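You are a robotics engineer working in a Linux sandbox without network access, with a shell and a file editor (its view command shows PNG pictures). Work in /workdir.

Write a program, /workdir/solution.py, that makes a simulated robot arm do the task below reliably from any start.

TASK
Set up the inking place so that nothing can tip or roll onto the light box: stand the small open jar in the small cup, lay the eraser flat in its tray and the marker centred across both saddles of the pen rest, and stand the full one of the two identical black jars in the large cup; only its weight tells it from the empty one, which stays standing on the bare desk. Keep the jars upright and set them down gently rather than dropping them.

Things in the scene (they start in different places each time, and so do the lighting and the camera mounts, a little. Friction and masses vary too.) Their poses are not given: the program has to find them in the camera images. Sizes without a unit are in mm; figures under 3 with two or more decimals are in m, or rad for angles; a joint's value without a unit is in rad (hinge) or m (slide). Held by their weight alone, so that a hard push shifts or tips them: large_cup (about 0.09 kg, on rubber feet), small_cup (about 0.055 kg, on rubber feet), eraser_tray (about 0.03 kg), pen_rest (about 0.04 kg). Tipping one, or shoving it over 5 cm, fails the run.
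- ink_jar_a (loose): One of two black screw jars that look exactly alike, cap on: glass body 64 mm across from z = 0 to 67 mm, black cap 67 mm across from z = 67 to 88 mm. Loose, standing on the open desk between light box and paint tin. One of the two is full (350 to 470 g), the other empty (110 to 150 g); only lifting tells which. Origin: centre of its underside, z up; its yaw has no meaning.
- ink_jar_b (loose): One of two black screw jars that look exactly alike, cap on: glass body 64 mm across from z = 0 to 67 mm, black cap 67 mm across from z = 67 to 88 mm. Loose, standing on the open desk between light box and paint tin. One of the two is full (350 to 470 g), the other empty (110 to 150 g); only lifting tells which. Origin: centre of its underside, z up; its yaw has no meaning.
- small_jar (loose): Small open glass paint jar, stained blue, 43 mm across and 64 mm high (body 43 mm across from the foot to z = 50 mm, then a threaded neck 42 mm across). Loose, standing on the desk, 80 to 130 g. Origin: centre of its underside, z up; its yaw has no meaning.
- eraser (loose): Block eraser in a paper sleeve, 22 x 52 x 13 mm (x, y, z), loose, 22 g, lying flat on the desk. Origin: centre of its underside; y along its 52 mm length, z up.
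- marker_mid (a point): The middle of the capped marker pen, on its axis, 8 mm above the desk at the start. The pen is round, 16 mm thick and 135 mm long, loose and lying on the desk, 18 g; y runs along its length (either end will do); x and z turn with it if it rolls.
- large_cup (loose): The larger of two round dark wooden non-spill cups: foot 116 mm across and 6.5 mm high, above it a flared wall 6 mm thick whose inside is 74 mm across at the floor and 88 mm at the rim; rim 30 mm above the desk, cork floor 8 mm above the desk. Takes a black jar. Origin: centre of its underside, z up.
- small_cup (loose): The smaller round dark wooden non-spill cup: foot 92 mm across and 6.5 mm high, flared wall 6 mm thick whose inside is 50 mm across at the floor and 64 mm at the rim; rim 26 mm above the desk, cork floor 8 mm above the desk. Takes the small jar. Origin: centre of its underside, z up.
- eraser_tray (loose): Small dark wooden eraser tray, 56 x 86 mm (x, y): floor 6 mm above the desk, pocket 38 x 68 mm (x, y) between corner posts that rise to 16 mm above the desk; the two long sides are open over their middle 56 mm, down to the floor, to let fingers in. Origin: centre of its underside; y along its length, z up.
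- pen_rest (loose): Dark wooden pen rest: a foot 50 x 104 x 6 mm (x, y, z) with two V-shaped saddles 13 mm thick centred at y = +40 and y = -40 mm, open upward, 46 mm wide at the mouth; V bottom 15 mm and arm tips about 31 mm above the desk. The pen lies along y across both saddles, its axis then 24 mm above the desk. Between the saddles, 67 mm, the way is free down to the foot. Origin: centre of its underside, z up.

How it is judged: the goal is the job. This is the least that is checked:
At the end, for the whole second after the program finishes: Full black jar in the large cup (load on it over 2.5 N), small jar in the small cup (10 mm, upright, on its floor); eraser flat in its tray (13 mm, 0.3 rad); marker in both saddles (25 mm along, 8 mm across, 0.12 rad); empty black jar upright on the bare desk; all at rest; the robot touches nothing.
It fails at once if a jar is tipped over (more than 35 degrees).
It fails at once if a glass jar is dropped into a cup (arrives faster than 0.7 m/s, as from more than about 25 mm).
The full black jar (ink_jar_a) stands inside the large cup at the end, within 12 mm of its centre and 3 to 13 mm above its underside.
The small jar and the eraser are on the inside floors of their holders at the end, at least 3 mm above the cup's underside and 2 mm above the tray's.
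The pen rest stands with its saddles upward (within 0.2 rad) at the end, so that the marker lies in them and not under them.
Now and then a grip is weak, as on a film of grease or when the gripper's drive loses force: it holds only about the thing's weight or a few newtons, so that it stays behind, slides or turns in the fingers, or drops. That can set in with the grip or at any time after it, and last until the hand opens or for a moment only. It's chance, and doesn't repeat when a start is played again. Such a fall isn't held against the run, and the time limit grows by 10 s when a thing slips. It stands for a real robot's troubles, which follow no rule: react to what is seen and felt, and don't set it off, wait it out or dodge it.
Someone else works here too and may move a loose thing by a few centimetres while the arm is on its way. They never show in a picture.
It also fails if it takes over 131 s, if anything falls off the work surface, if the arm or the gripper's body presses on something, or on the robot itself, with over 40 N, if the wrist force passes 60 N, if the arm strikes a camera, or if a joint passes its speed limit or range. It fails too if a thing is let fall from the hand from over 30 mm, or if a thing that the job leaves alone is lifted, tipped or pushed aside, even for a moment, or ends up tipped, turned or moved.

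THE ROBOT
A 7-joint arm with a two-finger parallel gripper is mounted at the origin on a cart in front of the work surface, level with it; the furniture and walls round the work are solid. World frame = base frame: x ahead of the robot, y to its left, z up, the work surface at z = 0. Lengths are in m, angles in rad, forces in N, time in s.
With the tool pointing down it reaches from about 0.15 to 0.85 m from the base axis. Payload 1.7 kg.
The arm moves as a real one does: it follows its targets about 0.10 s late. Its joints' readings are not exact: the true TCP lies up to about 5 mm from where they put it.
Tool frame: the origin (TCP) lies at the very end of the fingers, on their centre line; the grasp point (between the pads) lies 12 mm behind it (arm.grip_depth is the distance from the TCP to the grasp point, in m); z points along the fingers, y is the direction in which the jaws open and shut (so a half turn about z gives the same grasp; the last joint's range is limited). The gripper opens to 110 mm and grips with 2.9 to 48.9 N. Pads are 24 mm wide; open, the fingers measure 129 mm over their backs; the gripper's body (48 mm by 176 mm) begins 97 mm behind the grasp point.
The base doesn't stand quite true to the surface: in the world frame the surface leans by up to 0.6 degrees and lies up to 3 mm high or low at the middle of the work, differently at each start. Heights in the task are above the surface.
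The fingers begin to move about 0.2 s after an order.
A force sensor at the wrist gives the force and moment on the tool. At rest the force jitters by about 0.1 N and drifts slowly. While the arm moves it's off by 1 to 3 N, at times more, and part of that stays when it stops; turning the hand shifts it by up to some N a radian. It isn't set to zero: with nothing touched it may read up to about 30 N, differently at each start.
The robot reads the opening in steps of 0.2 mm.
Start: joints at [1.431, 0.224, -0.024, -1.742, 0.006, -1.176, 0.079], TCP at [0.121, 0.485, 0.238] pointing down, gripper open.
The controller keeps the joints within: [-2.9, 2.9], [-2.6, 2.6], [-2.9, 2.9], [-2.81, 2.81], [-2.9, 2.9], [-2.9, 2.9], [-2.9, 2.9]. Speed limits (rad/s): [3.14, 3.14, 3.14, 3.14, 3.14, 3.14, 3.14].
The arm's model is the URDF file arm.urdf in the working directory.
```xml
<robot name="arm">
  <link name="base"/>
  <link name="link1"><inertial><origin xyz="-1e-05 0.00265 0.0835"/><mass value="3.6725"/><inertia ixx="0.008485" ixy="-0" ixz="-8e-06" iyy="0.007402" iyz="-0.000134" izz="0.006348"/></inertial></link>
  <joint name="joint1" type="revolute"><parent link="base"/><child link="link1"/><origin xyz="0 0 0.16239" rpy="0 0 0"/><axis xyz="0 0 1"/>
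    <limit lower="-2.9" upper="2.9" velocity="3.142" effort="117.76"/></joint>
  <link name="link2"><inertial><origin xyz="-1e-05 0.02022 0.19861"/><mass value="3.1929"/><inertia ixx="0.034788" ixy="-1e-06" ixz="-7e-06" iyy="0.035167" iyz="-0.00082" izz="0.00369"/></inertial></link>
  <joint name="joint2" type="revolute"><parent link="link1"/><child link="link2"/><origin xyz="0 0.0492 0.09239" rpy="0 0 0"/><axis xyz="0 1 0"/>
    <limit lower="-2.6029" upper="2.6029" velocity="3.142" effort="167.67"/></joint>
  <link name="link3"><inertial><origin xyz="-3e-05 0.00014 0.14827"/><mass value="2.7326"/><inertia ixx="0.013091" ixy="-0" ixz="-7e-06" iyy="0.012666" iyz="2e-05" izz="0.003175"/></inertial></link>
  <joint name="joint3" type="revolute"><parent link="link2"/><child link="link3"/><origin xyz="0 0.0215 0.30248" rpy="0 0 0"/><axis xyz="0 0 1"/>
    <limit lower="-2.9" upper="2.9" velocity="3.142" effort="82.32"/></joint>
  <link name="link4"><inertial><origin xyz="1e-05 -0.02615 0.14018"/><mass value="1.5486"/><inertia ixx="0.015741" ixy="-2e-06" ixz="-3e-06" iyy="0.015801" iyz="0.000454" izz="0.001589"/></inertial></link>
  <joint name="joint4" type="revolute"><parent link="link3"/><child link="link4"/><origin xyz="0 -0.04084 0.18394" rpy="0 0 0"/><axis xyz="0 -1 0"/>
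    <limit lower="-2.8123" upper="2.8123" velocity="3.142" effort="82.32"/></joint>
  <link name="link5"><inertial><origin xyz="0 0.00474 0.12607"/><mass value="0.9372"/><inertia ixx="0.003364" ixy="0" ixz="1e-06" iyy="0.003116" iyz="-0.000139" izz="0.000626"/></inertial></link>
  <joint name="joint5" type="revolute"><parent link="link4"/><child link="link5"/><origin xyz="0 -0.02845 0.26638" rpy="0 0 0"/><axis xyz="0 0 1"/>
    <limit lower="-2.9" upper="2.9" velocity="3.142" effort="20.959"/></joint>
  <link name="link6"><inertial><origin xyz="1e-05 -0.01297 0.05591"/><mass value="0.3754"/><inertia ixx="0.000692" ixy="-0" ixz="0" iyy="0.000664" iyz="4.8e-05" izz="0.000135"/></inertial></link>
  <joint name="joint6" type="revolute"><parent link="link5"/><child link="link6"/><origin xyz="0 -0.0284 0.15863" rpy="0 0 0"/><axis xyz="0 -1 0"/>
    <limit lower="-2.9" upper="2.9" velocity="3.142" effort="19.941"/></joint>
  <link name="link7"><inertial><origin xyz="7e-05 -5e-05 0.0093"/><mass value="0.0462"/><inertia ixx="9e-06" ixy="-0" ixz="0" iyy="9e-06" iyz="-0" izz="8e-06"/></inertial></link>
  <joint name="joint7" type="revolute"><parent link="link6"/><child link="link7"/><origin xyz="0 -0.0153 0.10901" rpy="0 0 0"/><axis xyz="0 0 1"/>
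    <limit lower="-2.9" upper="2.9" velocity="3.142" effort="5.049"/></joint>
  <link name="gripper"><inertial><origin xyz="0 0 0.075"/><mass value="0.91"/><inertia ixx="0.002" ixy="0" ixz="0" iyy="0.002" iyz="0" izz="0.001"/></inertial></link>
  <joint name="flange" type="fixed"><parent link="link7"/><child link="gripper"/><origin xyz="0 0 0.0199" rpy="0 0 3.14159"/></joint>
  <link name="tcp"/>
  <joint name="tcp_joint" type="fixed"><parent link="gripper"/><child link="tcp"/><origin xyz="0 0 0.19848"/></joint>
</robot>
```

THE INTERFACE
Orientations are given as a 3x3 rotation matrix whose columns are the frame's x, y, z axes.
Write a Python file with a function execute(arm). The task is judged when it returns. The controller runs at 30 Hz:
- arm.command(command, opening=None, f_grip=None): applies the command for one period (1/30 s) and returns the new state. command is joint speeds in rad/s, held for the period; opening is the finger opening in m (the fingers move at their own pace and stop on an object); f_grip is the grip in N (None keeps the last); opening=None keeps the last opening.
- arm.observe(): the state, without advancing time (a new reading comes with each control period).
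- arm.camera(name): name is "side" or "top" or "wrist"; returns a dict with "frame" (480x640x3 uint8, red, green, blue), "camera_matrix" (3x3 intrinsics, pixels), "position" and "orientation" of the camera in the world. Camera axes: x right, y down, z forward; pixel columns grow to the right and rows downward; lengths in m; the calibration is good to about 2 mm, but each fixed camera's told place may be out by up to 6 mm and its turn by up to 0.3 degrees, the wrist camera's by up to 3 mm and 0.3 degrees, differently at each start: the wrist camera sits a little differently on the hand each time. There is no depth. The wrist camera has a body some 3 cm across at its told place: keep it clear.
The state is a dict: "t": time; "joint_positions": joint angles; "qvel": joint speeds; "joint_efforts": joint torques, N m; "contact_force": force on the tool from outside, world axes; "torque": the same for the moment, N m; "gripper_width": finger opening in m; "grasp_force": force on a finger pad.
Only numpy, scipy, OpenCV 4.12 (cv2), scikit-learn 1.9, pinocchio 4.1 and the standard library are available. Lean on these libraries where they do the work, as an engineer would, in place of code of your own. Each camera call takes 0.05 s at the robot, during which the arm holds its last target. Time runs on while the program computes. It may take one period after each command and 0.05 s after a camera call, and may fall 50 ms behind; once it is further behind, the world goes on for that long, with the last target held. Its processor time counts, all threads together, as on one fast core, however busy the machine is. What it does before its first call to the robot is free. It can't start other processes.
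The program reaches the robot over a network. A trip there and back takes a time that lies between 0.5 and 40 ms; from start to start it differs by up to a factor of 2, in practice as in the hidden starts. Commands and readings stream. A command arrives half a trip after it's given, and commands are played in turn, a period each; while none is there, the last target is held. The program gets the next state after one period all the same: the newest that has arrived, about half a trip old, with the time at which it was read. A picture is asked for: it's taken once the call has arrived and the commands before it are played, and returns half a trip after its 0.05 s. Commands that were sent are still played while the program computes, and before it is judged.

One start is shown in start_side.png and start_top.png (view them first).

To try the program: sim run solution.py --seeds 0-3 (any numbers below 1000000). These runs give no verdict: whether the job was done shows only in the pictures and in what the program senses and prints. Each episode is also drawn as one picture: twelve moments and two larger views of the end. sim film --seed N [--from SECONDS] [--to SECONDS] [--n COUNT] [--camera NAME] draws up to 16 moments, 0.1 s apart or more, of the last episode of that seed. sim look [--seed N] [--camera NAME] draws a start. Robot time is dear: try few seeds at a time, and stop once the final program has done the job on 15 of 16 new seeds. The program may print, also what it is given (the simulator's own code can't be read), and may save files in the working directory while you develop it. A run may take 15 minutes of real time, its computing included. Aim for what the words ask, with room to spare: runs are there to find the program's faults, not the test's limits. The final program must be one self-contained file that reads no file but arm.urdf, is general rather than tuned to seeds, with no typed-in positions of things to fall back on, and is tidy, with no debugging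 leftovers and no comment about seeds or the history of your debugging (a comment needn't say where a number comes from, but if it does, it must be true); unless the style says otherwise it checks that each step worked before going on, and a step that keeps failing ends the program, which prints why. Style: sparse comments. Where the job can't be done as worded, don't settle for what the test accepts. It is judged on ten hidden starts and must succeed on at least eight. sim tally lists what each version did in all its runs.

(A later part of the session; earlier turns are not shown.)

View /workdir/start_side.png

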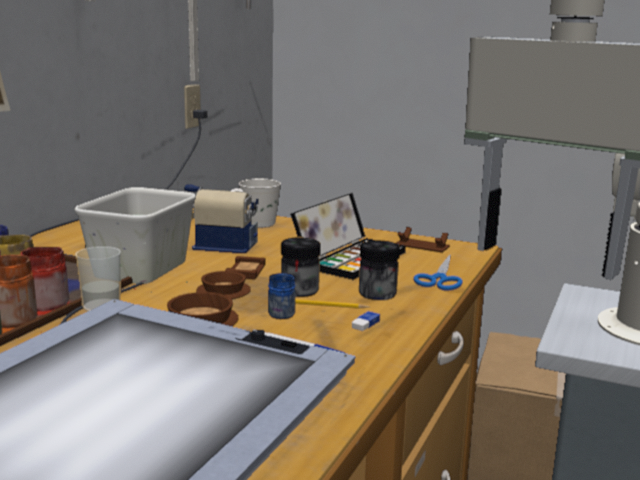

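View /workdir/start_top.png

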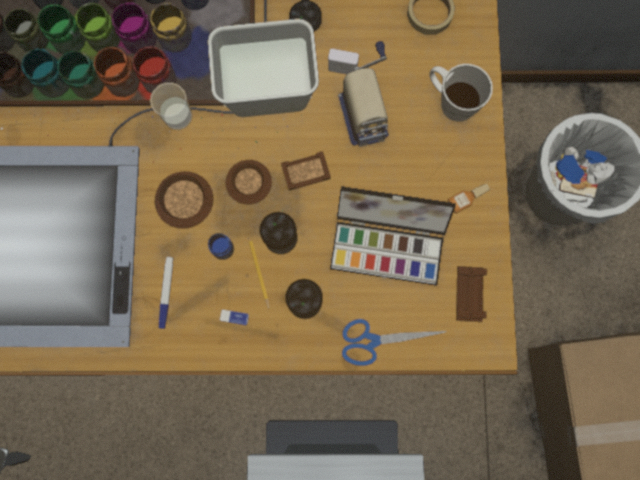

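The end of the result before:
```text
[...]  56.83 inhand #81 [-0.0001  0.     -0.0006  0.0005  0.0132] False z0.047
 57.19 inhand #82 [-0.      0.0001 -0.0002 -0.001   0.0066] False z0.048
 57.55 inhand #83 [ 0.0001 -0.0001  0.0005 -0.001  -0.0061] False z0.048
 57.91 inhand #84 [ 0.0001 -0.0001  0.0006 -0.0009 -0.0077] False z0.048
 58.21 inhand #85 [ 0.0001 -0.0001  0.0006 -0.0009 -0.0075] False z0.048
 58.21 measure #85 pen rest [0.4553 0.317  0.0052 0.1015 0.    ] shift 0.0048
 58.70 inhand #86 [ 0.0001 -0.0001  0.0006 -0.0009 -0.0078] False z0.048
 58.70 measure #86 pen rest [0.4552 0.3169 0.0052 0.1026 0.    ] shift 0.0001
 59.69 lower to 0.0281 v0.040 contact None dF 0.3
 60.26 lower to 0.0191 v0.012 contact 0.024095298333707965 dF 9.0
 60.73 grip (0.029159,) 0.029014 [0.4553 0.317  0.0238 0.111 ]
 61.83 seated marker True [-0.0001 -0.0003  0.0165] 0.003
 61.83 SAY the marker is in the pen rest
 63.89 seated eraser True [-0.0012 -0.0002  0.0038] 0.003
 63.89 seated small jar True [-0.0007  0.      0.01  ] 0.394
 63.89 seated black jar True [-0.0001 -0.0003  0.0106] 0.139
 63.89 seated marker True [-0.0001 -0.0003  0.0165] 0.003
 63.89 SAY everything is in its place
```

View /workdir/pics/film_14_1.png

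```bash
cd /workdir; grep -B8 -A3 MOVED d/run_2280659.txt; cat solution.py | sed -n 285,960p; rm d/run*.pkl
```

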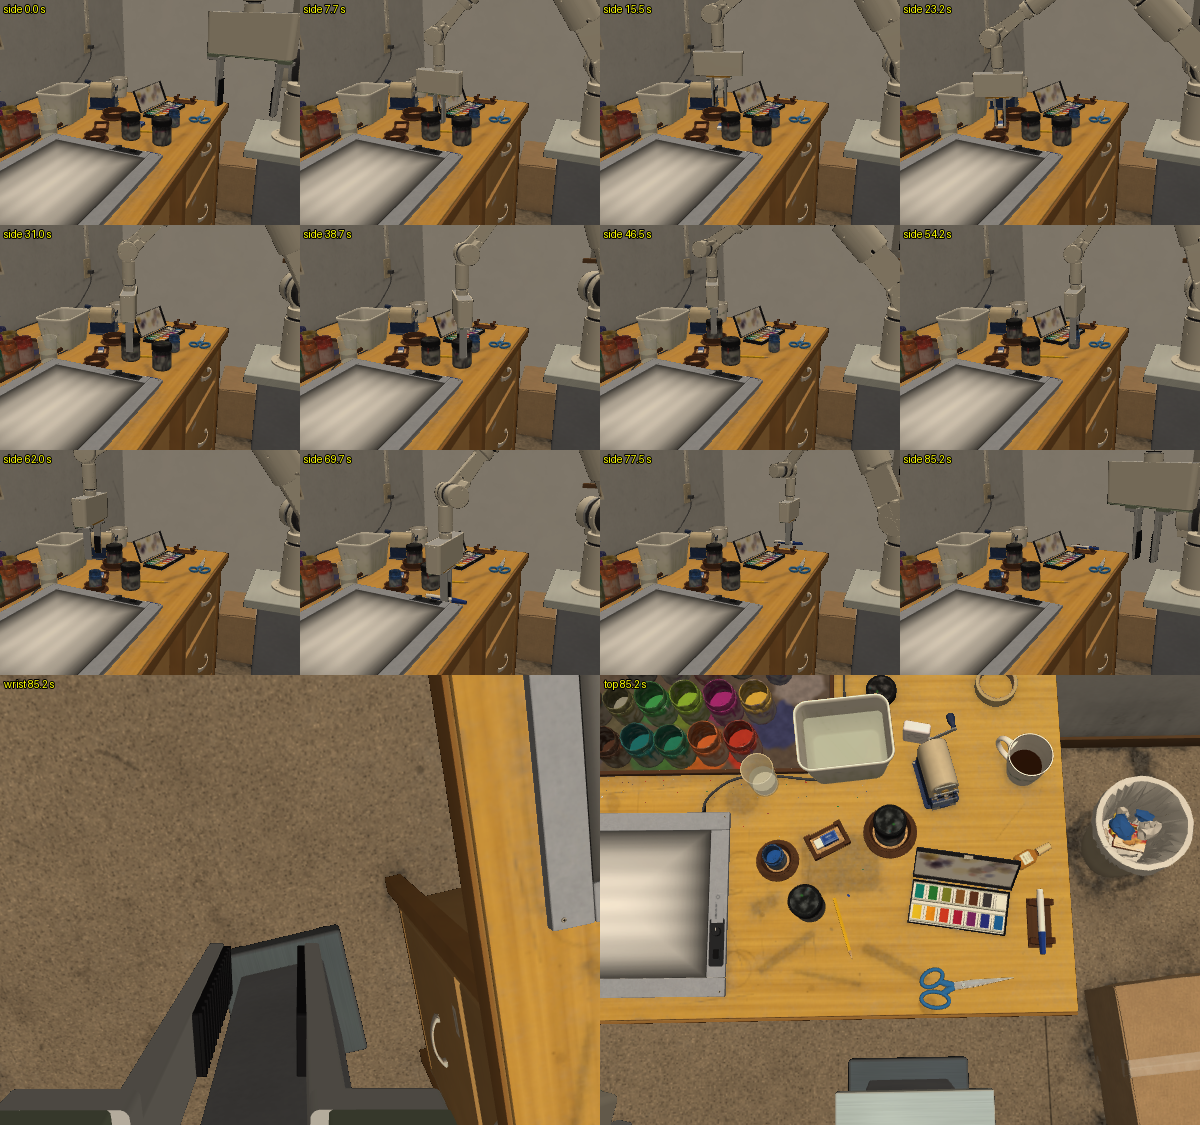

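```text
  8.75   loc #8 black jar [ 0.5283  0.2079 -0.0002  0.      0.    ] q0.94 v0.34
  8.75   loc #8 large cup [0.6887 0.0342 0.0001 0.     0.    ] q0.72 v0.36
  8.75   loc #8 eraser tray none
  9.12 inhand #9 [ 0.0004 -0.0001  0.0008  0.0002 -0.0141] False z0.020
  9.12   loc #9 black jar [0.5284 0.2081 0.     0.     0.    ] q0.96 v0.36
  9.12   loc #9 large cup none
  9.12   level eraser tray 0
  9.12   loc #9 eraser tray [ 0.6728  0.1686 -0.0032  2.03    0.    ] q0.59 v1.00
  9.12 MOVED
  9.25 SAY the grip on the eraser went weak
  9.35 inhand #10 [ 0.0003 -0.0001 -0.0021  0.0002 -0.0021] False z0.020
  9.57 inhand #11 [ 0.0003 -0.0001 -0.0021  0.0003 -0.0022] False z0.020
        """The sighting of the shape within about a centimetre of the pose, or None."""
        reach = int(.011 * self.matrix[0, 0] / self.homogeneous(pose[:3])[2])
        pose, match, visible = self.fit(shape, pose, sigma, (reach, max(reach // 2, 3), 3))
        likeness = self.likeness(shape, pose[None, :3], pose[3])[0]
        if visible > .2 and match > .6 and likeness > .7 and match + likeness > 1.55:
            return Sighting(pose, match * likeness, visible)
        return None


# ---------------------------------------------------------------- robot

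class Retry(Exception):
    """A step did not work and may be tried again."""


class Slip(Retry):
    """The held thing has moved in the fingers or left them."""


class Failure(Exception):
    """The job cannot be finished."""


class Robot:
    """Moves the hand, pointing down, through targets x, y, z, yaw."""

    def __init__(self, arm):
        self.arm = arm
        self.model = pin.buildModelFromUrdf('arm.urdf')
        self.data = self.model.createData()
        self.tcp = self.model.getFrameId('tcp')
        self.state = arm.observe()
        self.q = np.array(self.state['joint_positions'], float)
        self.target = self.pose()
        self.calibrate_wrist()

    def forward(self, q):
        pin.framesForwardKinematics(self.model, self.data, np.asarray(q, float))
        return self.data.oMf[self.tcp].copy()

    def pose(self):
        tool = self.forward(self.state['joint_positions'])
        azimuth = np.arctan2(tool.translation[1], tool.translation[0])
        yaw = np.arctan2(tool.rotation[1, 0], tool.rotation[0, 0])
        return np.r_[tool.translation, azimuth + wrap(yaw - azimuth)]

    @property
    def width(self):
        return self.state['gripper_width']

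    @property
    def lift(self):
        return self.state['contact_force'][2]

    def step(self, target=None, **grip):
        if target is not None:
            self.target = np.array(target, float)
        q, turn = self.q.copy(), rotation(self.target[3]) @ FLIP
        for _ in range(2):
            tool = self.forward(q)
            # The seventh row keeps the elbow in the arm's vertical plane.
            error = np.r_[self.target[:3] - tool.translation, pin.log3(turn @ tool.rotation.T), -.05 * q[2]]
            jacobian = pin.computeFrameJacobian(self.model, self.data, q, self.tcp, pin.LOCAL_WORLD_ALIGNED)
            q += np.linalg.lstsq(np.vstack([jacobian, np.eye(7)[2]]), error, rcond=1e-3)[0]
        speeds = (np.clip(q, self.model.lowerPositionLimit + .05, self.model.upperPositionLimit - .05) - self.q) / DT
        speeds /= max(1, np.abs(speeds).max() / 2.5)
        self.q += speeds * DT
        self.state = self.arm.command(speeds, **grip)

    def wait(self, seconds):
        """Holds still; returns the mean upward force meanwhile."""
        forces = []
        for _ in range(round(seconds / DT)):
            self.step()
            forces.append(self.lift)
        return np.mean(forces)

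    def follow(self, path, speed, stop=None, acceleration=1.):
        """Runs along a path of targets; returns True if stop() ended it early."""
        path = np.vstack([self.target, path])
        along = np.r_[0, np.cumsum(np.linalg.norm(np.diff(path, axis=0) * (1, 1, 1, .2), axis=1) + 1e-9)]
        speed = min(speed, np.sqrt(along[-1] * acceleration / 1.5))
        ramp = np.hanning(round(1.5 * speed / acceleration / DT) + 4)[1:-1]
        pace = np.convolve(np.ones(int(along[-1] / speed / DT) + 1), ramp)
        for s in np.cumsum(pace) / pace.sum() * along[-1]:
            self.step([np.interp(s, along, column) for column in path.T])
            if stop and stop():
                return True
        return False

    def move(self, target, speed=.45, stop=None):
        return self.follow([target], speed, stop)

    def move_z(self, z, speed=.3, stop=None):
        return self.move(np.r_[self.target[:2], z, self.target[3]], speed, stop)

    def lower(self, z, speed, limit, free):
        """Descends until the upward force exceeds its free value by the limit; returns the contact height."""
        def touching():
            return self.lift - free > limit

        if not self.move_z(z, speed, touching):
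            for _ in range(4):
                self.step()
                if touching():
                    break
            else:
                return None
        height = self.pose()[2]
        self.step(np.r_[self.target[:2], height - .0005, self.target[3]])
        return height

    def grip(self, opening, force=None):
        """Orders an opening and waits until the fingers have stopped."""
        self.step(opening=opening, f_grip=force)
        widths = []
        while len(widths) < 10 or (np.ptp(widths[-3:]) > .0005 and len(widths) < 45):
            self.step()
            widths.append(self.width)

    def calibrate_wrist(self):
        """Finds how far the wrist camera sits from its told place, from where it sees the finger pads."""
        shot = self.arm.camera('wrist')
        tool = self.forward(self.state['joint_positions'])
        to_hand = FLIP @ tool.rotation.T
        position, orientation = to_hand @ (shot['position'] - tool.translation), to_hand @ shot['orientation']
        view = View(shot['frame'], cv2.blur(shot['frame'].max(2), (3, 3)), shot['camera_matrix'], position, orientation)
        metal = grid((-.004, 0, .004), both(self.width / 2 + .003), (.066, .07, .074))
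        dark = view.labels < .62 * np.median(view.label_at(view.project(metal)))
        view.labels = np.where(dark, BLACK, OTHER).astype(np.uint8)
        pose, match, _ = view.fit(pads(self.width), np.zeros(5), (.003, .003, .003, 0, 0), (14, 8, 4, 3))
        self.mount_error = pose[:3] if match > .7 else np.zeros(3)
        self.mount = position - self.mount_error, orientation

    def top_view(self):
        shot = self.arm.camera('top')
        return View(shot['frame'], classify(shot['frame']), shot['camera_matrix'], shot['position'], shot['orientation'])

    def wrist_views(self, held=()):
        """One picture as seen from the hand and, with the held parts blanked out, from the world."""
        shot = self.arm.camera('wrist')
        hand = View(shot['frame'], classify(shot['frame']), shot['camera_matrix'], *self.mount).hide(fingers(self.width))
        position = shot['position'] - shot['orientation'] @ self.mount[1].T @ self.mount_error
        return hand, View(hand.frame, hand.hide(held).labels, hand.matrix, position, shot['orientation'])


# ---------------------------------------------------------------- scene

@dataclass(eq=False)
class Thing:
    name: str
    shape: Shape
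    pose: np.ndarray
    seat: float = 0        # holders: height at which their thing rests
    grip_height: float = 0  # of the fingertips above its underside
    grip_force: float = 0
    astray: bool = False   # dropped or misplaced, so its height is not known

    @property
    def top(self):
        return self.pose[2] + self.shape.size[2]

    @property
    def sigma(self):
        return np.array([.01, .01, .01 if self.astray else .0015, .2 if self.shape.turn else 0, 0])

    def solids(self):
        return [posed(part, self.pose) for part in self.shape.parts]


class Scene:
    """Where the things are, how the desk lies and what else stands on it."""
    CELL = .004
    CORNER = np.array([0, -REACH])
    CELLS = (round(REACH / CELL) + 25, round(2 * REACH / CELL))
    LOW, TALL = .012, .10  # heights assumed for slender and for bulky clutter

    def __init__(self, top):
        self.levels = {}
        self.things = []
        self.full_or_empty = self.add(top, 'black jar', INK_JAR, 2, grip_height=.040, grip_force=30)
        self.small_jar, = self.add(top, 'small jar', SMALL_JAR, grip_height=.026, grip_force=18)
        self.large_cup, = self.add(top, 'large cup', LARGE_CUP, seat=.008)
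        self.small_cup, = self.add(top, 'small cup', SMALL_CUP, seat=.008)
        self.pen_rest, = self.add(top, 'pen rest', PEN_REST, seat=.016)
        self.tray, = self.add(top, 'eraser tray', TRAY, seat=.006)
        self.marker, = self.add(top, 'marker', MARKER, grip_height=.002, grip_force=15)
        self.eraser, = self.add(top, 'eraser', ERASER, grip_height=.0025, grip_force=15)
        self.clutter = self.map_clutter(top)

    def add(self, top, name, shape, count=1, **properties):
        sightings = top.search(shape, self.everywhere(), (.01, .01, 0, .2 if shape.turn else 0, 0), count + 2)
        if len(sightings) < count:
            raise Failure(f'cannot find the {name}')
        things = [Thing(name, shape, s.pose, **properties) for s in sightings[:count]]
        self.things += things
        return things

    @staticmethod
    def everywhere():
        centres = grid(np.arange(0, REACH, .005), np.arange(-REACH, REACH, .005), [0])
        return centres[np.linalg.norm(centres, axis=1) < REACH]

    def map_clutter(self, top):
        cells = np.indices(self.CELLS).transpose(1, 2, 0) * self.CELL + self.CORNER
        top = top.hide([solid for thing in self.things for solid in thing.solids()])
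        pixels = top.project(np.dstack([cells, np.zeros(self.CELLS)]))
        labels = top.label_at(pixels)
        in_picture = ((pixels > 0) & (pixels < top.labels.shape[::-1])).all(2)
        red, green, blue = cv2.remap(top.frame, pixels.astype(np.float32), None, cv2.INTER_LINEAR).transpose(2, 0, 1) + 1.
        yellowness = (green - blue) / red  # tells a pencil from the desk
        yellow = (labels == DESK) & (yellowness > 1.2 * np.median(yellowness[labels == DESK]))
        taken = (labels & (DESK | HIDDEN) == 0) | yellow | ~in_picture
        blobs, _ = ndimage.label(taken, np.ones((3, 3)))
        taken &= np.bincount(blobs.ravel())[blobs] > 8
        bulky = ndimage.binary_opening(ndimage.binary_closing(taken, np.ones((3, 3))), np.ones((8, 8)))
        bulky = ndimage.binary_dilation(bulky, iterations=6, mask=ndimage.binary_closing(taken, np.ones((5, 5))))
        bulky = ndimage.binary_closing(bulky, np.ones((9, 9))) | bulky
        return np.maximum(taken * self.LOW, bulky * self.TALL).astype(np.float32)

    def heights(self, margin, without=()):
        """A lookup of the tallest thing within the margin of given points."""
        heights = self.clutter.copy()
        for thing in self.things:
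            if thing not in without:
                cells = (np.vstack(thing.solids())[:, :2] - self.CORNER) / self.CELL
                hull = cv2.convexHull(np.rint(cells[:, ::-1]).astype(np.int32))
                height = float(thing.top - self.desk(thing.pose))
                heights = np.maximum(heights, cv2.fillConvexPoly(np.zeros_like(heights), hull, height))
        size = 2 * round(margin / self.CELL) + 1
        heights = cv2.dilate(heights, cv2.getStructuringElement(cv2.MORPH_ELLIPSE, (size, size)))

        def lookup(points):
            cells = np.rint((points - self.CORNER) / self.CELL).astype(int)
            return heights[cells[..., 0].clip(0, self.CELLS[0] - 1), cells[..., 1].clip(0, self.CELLS[1] - 1)]
        return lookup

    def desk(self, point):
        """Height of the desk, from a plane through the measured levels that favours those nearby."""
        rows, values = [np.diag([1 / .005, 1 / .007, 1 / .007])], [np.zeros(3)]
        for x, y, z, sigma in self.levels.values():
            offset = np.array([x, y]) - point[:2]
            sigma += .004 * np.linalg.norm(offset)
            rows.append(np.r_[1, offset] / sigma)
            values.append(z / sigma)
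        return np.linalg.lstsq(np.vstack(rows), np.hstack(values), rcond=None)[0][0]

    def locate(self, thing, view, held=None, centres=None):
        """Looks for the thing where it was, then round about or at the given centres."""
        others = [t for t in self.things if t is not thing and t is not held]
        view = view.hide([solid for t in others if t.top > thing.top and not t.astray for solid in t.solids()])
        if centres is None:
            if view.match(thing.shape, thing.pose)[1] < .2:
                return None
            offsets = np.arange(-.08, .081, .005)
            centres = grid(offsets, offsets, [0]) + thing.pose[:3]
        sighting = view.confirm(thing.shape, thing.pose, thing.sigma)
        for sighting in [sighting] if sighting else view.search(thing.shape, centres, thing.sigma):
            if all(distance(t.pose, sighting.pose) > .04 for t in others if t.shape is thing.shape):
                if thing.seat and sighting.visible > .8 and view.position[2] < .5:
                    self.measure_level(thing, view, sighting.pose)
                return sighting
        return None

    def measure_level(self, holder, view, pose):
        pose, match, _ = view.fit(holder.shape, pose, holder.sigma + (0, 0, .01, 0, 0), (4, 3))
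        if match > .88:
            self.levels[holder] = (*pose[:3], .0012)

    def measure(self, thing, view, held=None):
        """Updates the thing's pose; returns how far off it was."""
        sighting = self.locate(thing, view, held)
        if not sighting:
            raise Retry(f'the {thing.name} is not in sight')
        shift = distance(sighting.pose, thing.pose)
        thing.pose = sighting.pose
        return shift

    def watch(self, view, held=None, things=None):
        """Notes things that have been moved; returns whether there were any."""
        moved = False
        for thing in things or self.things:
            sighting = thing is not held and self.locate(thing, view, held)
            if sighting and sighting.visible > .4 and distance(sighting.pose, thing.pose) > .015:
                thing.pose, moved = sighting.pose, True
        return moved

    def ground(self, thing, holder=None):
        thing.pose[2] = self.desk(thing.pose) + (holder.seat if holder else 0)


def distance(a, b):
    return np.linalg.norm(a[:2] - b[:2])


def spread(points, poses):
    """Flat points of the hand frame at each of the poses x, y, yaw."""
    placed = (points[:, 0] + 1j * points[:, 1]) * np.exp(1j * poses[..., 2:]) + poses[..., :1] + 1j * poses[..., 1:2]
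    return np.stack([placed.real, placed.imag], axis=-1)


def footprint(shape):
    length, width, _ = shape.size
    if shape.turn:
        return grid(np.linspace(-length / 2, length / 2, round(length / .015) + 1), both(width / 2), [0])
< truncated lines 318-364 >
... along = np.r_[0, np.cumsum(np.linalg.norm(np.diff(route, axis=0) * (1, 1, .07), axis=1))]
    ramps = needed(tight, route) - 1.2 * np.maximum(np.abs(along[:, None] - along) - .004, 0)
    return route, ndimage.gaussian_filter1d(ramps.max(1), 1.5, mode='nearest')


# ---------------------------------------------------------------- handling

class Hold:
    """A thing in the fingers: its pose in the hand frame, followed with the wrist camera."""
    SIGMA = (.004, .0005, .008, .01, .1)

    def __init__(self, robot, thing):
        self.robot, self.thing, self.width = robot, thing, robot.width
        hand = robot.pose()
        pose = np.r_[rotation(-hand[3]) @ (thing.pose[:3] - hand[:3]), 0, 0]
        pose[1] = 0
        if thing.shape.turn:
            pose[3] = np.pi * round(wrap(thing.pose[3] - hand[3]) / np.pi)
        view, _ = robot.wrist_views()
        self.gripped, _, _ = view.fit(thing.shape, pose, (.002, .001, .01 * thing.astray, .01, 0), (8, 4, 3))
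        self.reference, _, _ = view.fit(thing.shape, self.gripped, self.SIGMA, (4, 3))
        self.seen = self.reference

    @property
    def pose(self):
        return self.gripped + self.seen - self.reference

    @property
    def depth(self):
        """How far the thing's lowest point hangs below the fingertips."""
        return -posed(np.vstack(self.thing.shape.parts), self.pose)[:, 2].min()

    @property
    def lost(self):
        return self.robot.width < .6 * self.width

    def feel(self):
        if self.lost:
            raise Slip(f'the {self.thing.name} fell from the fingers')
        if self.robot.state['grasp_force'] < .7 * self.thing.grip_force:
            raise Slip(f'the grip on the {self.thing.name} went weak')

    def look(self):
        """Updates the pose in the hand; returns the world view and whether the thing has slipped."""
        shape = self.thing.shape
        view, world = self.robot.wrist_views([posed(part, self.seen) for part in shape.parts])
        seen, _, _ = view.fit(shape, self.reference, self.SIGMA, (6, 3))
        match = view.match(shape, seen, True)[0]
        if match < .75:
            for drop in (0, .015, .03):
                pose, _, _ = view.fit(shape, self.seen - (0, 0, drop, 0, 0), np.multiply(self.SIGMA, 2), (24, 12, 6, 3))
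                other = view.match(shape, pose, True)[0]
                if other > match + .05:
                    seen, match = pose, other
        if match > .5:
            self.seen = seen
        points = np.vstack(shape.parts)
        shift = np.linalg.norm(posed(points, self.seen) - posed(points, self.reference), axis=1).max()
        return world, shift > .006 or match < .3

    def check(self):
        self.feel()
        world, slipped = self.look()
        if slipped:
            raise Slip(f'the {self.thing.name} slid in the fingers')
        return world


class Job:
    def __init__(self, arm):
        self.robot = Robot(arm)
        self.home = self.robot.target.copy()
        self.scene = Scene(self.robot.top_view())
        self.weights = {}
        self.full_jar = None

    def say(self, text):
        print(f"{self.robot.state['t']:5.1f} s: {text}")

    def hover(self, point, yaw):
        robot = self.robot
        if robot.target[2] < HOVER - .001:
            robot.move_z(HOVER)
        robot.move(np.r_[point[:2], HOVER, yaw])

    def look(self):
        self.robot.wait(.2)
        return self.robot.wrist_views()[1]

    def choose_grip(self, thing, pose, preferred, gaps):
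        """The yaw and opening at the pose that leave the fingers most room."""
        if thing.shape.turn:
            yaws = usable_yaws(pose, pose[3] + np.pi * np.arange(-4, 5))
        else:
            yaws = usable_yaws(pose, preferred + np.arange(-12, 13) * np.pi / 12)
        poses = np.c_[np.tile(pose[:2], (len(yaws), 1)), yaws]
        tips = pose[2] - self.scene.desk(pose) + thing.grip_height
        lookups = [(self.scene.heights(margin, [thing]), weight) for margin, weight in ((.004, 20), (.012, 4), (.024, 1))]
        options = []
        for rank, gap in enumerate(gaps):
            opening = thing.shape.size[1] + gap
            points = spread(finger_print(opening), poses)
            cost = sum(weight * (heights(points) > tips - .001).any(1) for heights, weight in lookups)
            options += [(c + .5 * abs(yaw - preferred) + 1.2 * rank, yaw, opening) for c, yaw in zip(cost, yaws)]
        return min(options)[1:]

    def approach(self, thing):
        """Brings the open fingers to just above the thing, following it if it is moved."""
        robot, scene = self.robot, self.scene
        gaps = (.022, .012) if thing.shape.turn else (.034, .022, .012)
        for _ in range(ATTEMPTS):
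            azimuth = np.arctan2(thing.pose[1], thing.pose[0])
            yaw, opening = self.choose_grip(thing, thing.pose, azimuth, gaps)
            robot.step(opening=opening)
            self.hover(thing.pose, yaw)
            view = self.look()
            scene.watch(view)
            if not thing.astray:
                scene.ground(thing)
            if scene.measure(thing, view) > .015 or distance(thing.pose, robot.target) > .02:
                continue
            yaw, opening = self.choose_grip(thing, thing.pose, yaw, gaps)
            robot.step(opening=opening)
            self.hover(thing.pose, yaw)
            points = spread(finger_print(opening), np.r_[thing.pose[:2], yaw])
            beneath = min(scene.heights(.004, [thing])(points).max(), .04)
            robot.move_z(max(thing.top, scene.desk(thing.pose) + beneath) + .014)
            if scene.measure(thing, self.look()) < .006:
                if thing.shape.turn:
                    yaw += wrap(thing.pose[3] - yaw, np.pi)
                robot.move(np.r_[thing.pose[:2], robot.target[2], yaw])
                return beneath
        raise Retry(f'the {thing.name} does not stay put')

    def pick(self, thing):
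        """Grips the thing and lifts it just clear; returns the hold and the thing's weight."""
        robot, scene = self.robot, self.scene
        beneath = self.approach(thing)
        free, desk = robot.lift, scene.desk(thing.pose)
        height = thing.pose[2] + thing.grip_height
        if thing.shape.turn:
            # Flat things leave little room, so the fingertips feel for the desk.
            contact = robot.lower(max(height + .005, desk + beneath + .006), .04, 4, free)
            if contact is None:
                contact = robot.lower(height - .009, .012, 3, free)
            if contact is not None:
                if abs(contact - desk) < .005 and not beneath:
                    scene.levels[len(scene.levels)] = (*robot.target[:2], contact, .0002)
                    if not thing.astray:
                        scene.ground(thing)
                height = max(contact, thing.pose[2] - .003) + thing.grip_height
            robot.move_z(height)
        elif robot.lower(height, .09, 5, free) is not None:
            raise Retry(f'the fingers met something beside the {thing.name}')
        if not thing.shape.turn:
            robot.wait(.15)
            free = robot.wait(.2)
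            scene.measure(thing, robot.wrist_views()[1])
            if distance(thing.pose, robot.target) > .006:
                raise Retry(f'the {thing.name} is not between the fingers')
        if not thing.astray:
            scene.ground(thing)
        robot.grip(0, thing.grip_force)
        if abs(robot.width - thing.shape.size[1]) > .006:
            robot.grip(min(thing.shape.size[1] + .02, .11))
            raise Retry(f'the fingers did not close on the {thing.name}')
        return Hold(robot, thing), free

    def weigh(self, hold, free):
        """Lifts the thing just clear, slowly, as speed upsets the force sensor; returns its weight."""
        robot = self.robot
        robot.move_z(robot.target[2] + CLEARANCE, .035, hold.feel)
        robot.wait(.2)
        weight = free - robot.wait(.3)
        hold.check()
        return weight

    def carry(self, hold, holder):
        """Takes the thing to just above its holder, low and under watch, and centres it there."""
        robot, scene, thing = self.robot, self.scene, hold.thing
        ticks = itertools.count(1)

        def scene_changed():
            hold.feel()
            if next(ticks) % 9:
                return False
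            nearby = [t for t in scene.things if distance(t.pose, robot.target) < .14]
            return scene.watch(hold.check(), thing, nearby or [thing])

        scene.watch(robot.top_view(), thing)
        for _ in range(ATTEMPTS):
            seat = holder.pose + (0, 0, holder.seat, 0, 0)
            yaw, _ = self.choose_grip(thing, seat, robot.target[3], [.016])
            route, heights = plan_carry(scene, thing, robot.target[[0, 1, 3]], np.r_[seat[:2], yaw])
            heights += np.linspace(scene.desk(route[0]), scene.desk(route[-1]), len(route)) + CLEARANCE + hold.depth
            path = np.c_[route[:, :2], heights, route[:, 2]]
            robot.move(path[0], .15, hold.feel)
            if robot.follow(path, .2 if thing.shape.turn else .14, scene_changed, .5):
                continue
            robot.wait(.2)
            view = hold.check()
            scene.ground(holder)
            if scene.measure(holder, view, thing) < .02:
                return
        raise Retry(f'the {holder.name} does not stay put')

    def over(self, hold, pose):
        """The hand target that puts the held thing above the pose."""
        yaw = self.robot.target[3]
        if hold.thing.shape.turn:
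            yaw += wrap(pose[3] - yaw - hold.pose[3], np.pi)
        return np.r_[pose[:2] - (rotation(yaw) @ hold.pose[:3])[:2], self.robot.target[2], yaw]

    def insert(self, hold, holder):
        robot = self.robot
        for _ in range(ATTEMPTS):
            robot.move(self.over(hold, holder.pose), .08, hold.feel)
            robot.wait(.2)
            self.scene.measure(holder, hold.check(), hold.thing)
            if distance(self.over(hold, holder.pose), robot.target) < .002:
                break
        robot.move(self.over(hold, holder.pose), .08)
        self.set_down(hold, holder)

    def set_down(self, hold, holder=None):
        """Lowers the thing until it is carried by what is beneath, then lets go."""
        robot, thing = self.robot, hold.thing
        floor = self.scene.desk(robot.target) + (holder.seat if holder else 0)
        height, free = floor + hold.depth, robot.wait(.1)
        contact = None
        if robot.target[2] > height + .006:
            contact = robot.lower(height + .005, .04, 3, free)
        if contact is None:
            contact = robot.lower(min(height, robot.target[2]) - .004, .012, 1.5, free)
        hand = robot.pose()
        thing.pose = np.r_[posed(hold.pose[:3], np.r_[hand, 0])[:2], floor, hand[3] + hold.pose[3], 0]
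        thing.astray = contact is not None and contact > height + .006
        robot.grip(min(hold.width + (.014 if thing.shape.turn else .022), .11))

    def rescue(self, hold, holder):
        """Puts a thing that cannot be carried on with down on the nearest safe spot."""
        robot, scene, thing = self.robot, self.scene, hold.thing
        robot.wait(.1)
        if not hold.lost:
            hold.look()
        if hold.lost:
            thing.pose = np.r_[robot.target[:2], scene.desk(robot.target), robot.target[3] + hold.pose[3], 0]
            thing.astray = True
            return
        offsets = np.arange(-.12, .121, .004)
        spots = grid(offsets, offsets, [0]) + robot.target[[0, 1, 3]]
        clear = scene.heights(.006, [thing])(spread(footprint(thing.shape), spots)).max(1) == 0
        clear &= scene.heights(.012, [thing])(spread(finger_print(hold.width), spots)).max(1) < thing.grip_height
        ways = np.linalg.norm(spots[:, :2] - robot.target[:2], axis=1) + ~clear
        if holder and distance(holder.pose, robot.target) < ways.min():
            robot.move(self.over(hold, holder.pose), .08)
        else:
            holder = None
            robot.move(np.r_[spots[ways.argmin(), :2], robot.target[2:]], .08)
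        robot.wait(.1)
        hold.look()
        self.set_down(hold, holder)

    def find_again(self, thing, holder):
        """Looks with the wrist camera and, failing that, from the top with the arm out of the way."""
        robot, scene = self.robot, self.scene
        self.hover(robot.target, robot.target[3])
        view = self.look()
        scene.watch(view, things=[t for t in scene.things if t is not thing])
        sighting = scene.locate(thing, view)
        if not sighting:
            self.retire()
            view = robot.top_view()
            scene.watch(view, things=[t for t in scene.things if t is not thing])
            sighting = scene.locate(thing, view, centres=scene.everywhere())
        if not sighting:
            raise Failure(f'the {thing.name} is nowhere to be seen standing or lying as it should')
        thing.pose = sighting.pose
        if holder:
            sighting = scene.locate(holder, view)
            if sighting:
                holder.pose = sighting.pose

    def retire(self):
        self.hover(self.robot.target, self.robot.target[3])
        self.robot.move(self.home)
        self.robot.wait(.2)

    def seated(self, thing, holder, slack=0.):
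        along, across, _ = np.abs(rotation(-holder.pose[3]) @ (thing.pose[:3] - holder.pose[:3]))
        if thing.pose[2] > self.scene.desk(holder.pose) + holder.seat + .008:
            return False
        if not thing.shape.turn:
            return np.hypot(along, across) < .007 + slack
        turn = abs(wrap(thing.pose[3] - holder.pose[3], np.pi))
        if thing.shape is MARKER:
            return along < .012 + slack and across < .005 + slack and turn < .08
        return along < .008 + slack and across < .007 + slack and turn < .2

    def is_full(self, jar, weight):
        self.say(f'this black jar weighs {weight:.1f} N')
        self.weights[jar] = weight
        return weight > 3 or (weight > 2.2 and weight > min(self.weights.values()) + 1.2)

    def stow(self, things, holder):
        """Puts a thing in the holder; of two things, the one that proves heavy."""
        scene = self.scene
        things = sorted(things, key=lambda t: distance(t.pose, holder.pose))
        failures = 0
        while failures < ATTEMPTS:
            thing, hold = things[0], None
            try:
                hold, free = self.pick(thing)
                weight = self.weigh(hold, free)
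                if len(things) > 1 and not self.is_full(thing, weight):
                    self.set_down(hold)
                    failures += len(self.weights) > 1
                    things.reverse()
                    continue
                things = [thing]
                self.carry(hold, holder)
                self.insert(hold, holder)
            except Retry as trouble:
                self.say(trouble)
                if hold:
```

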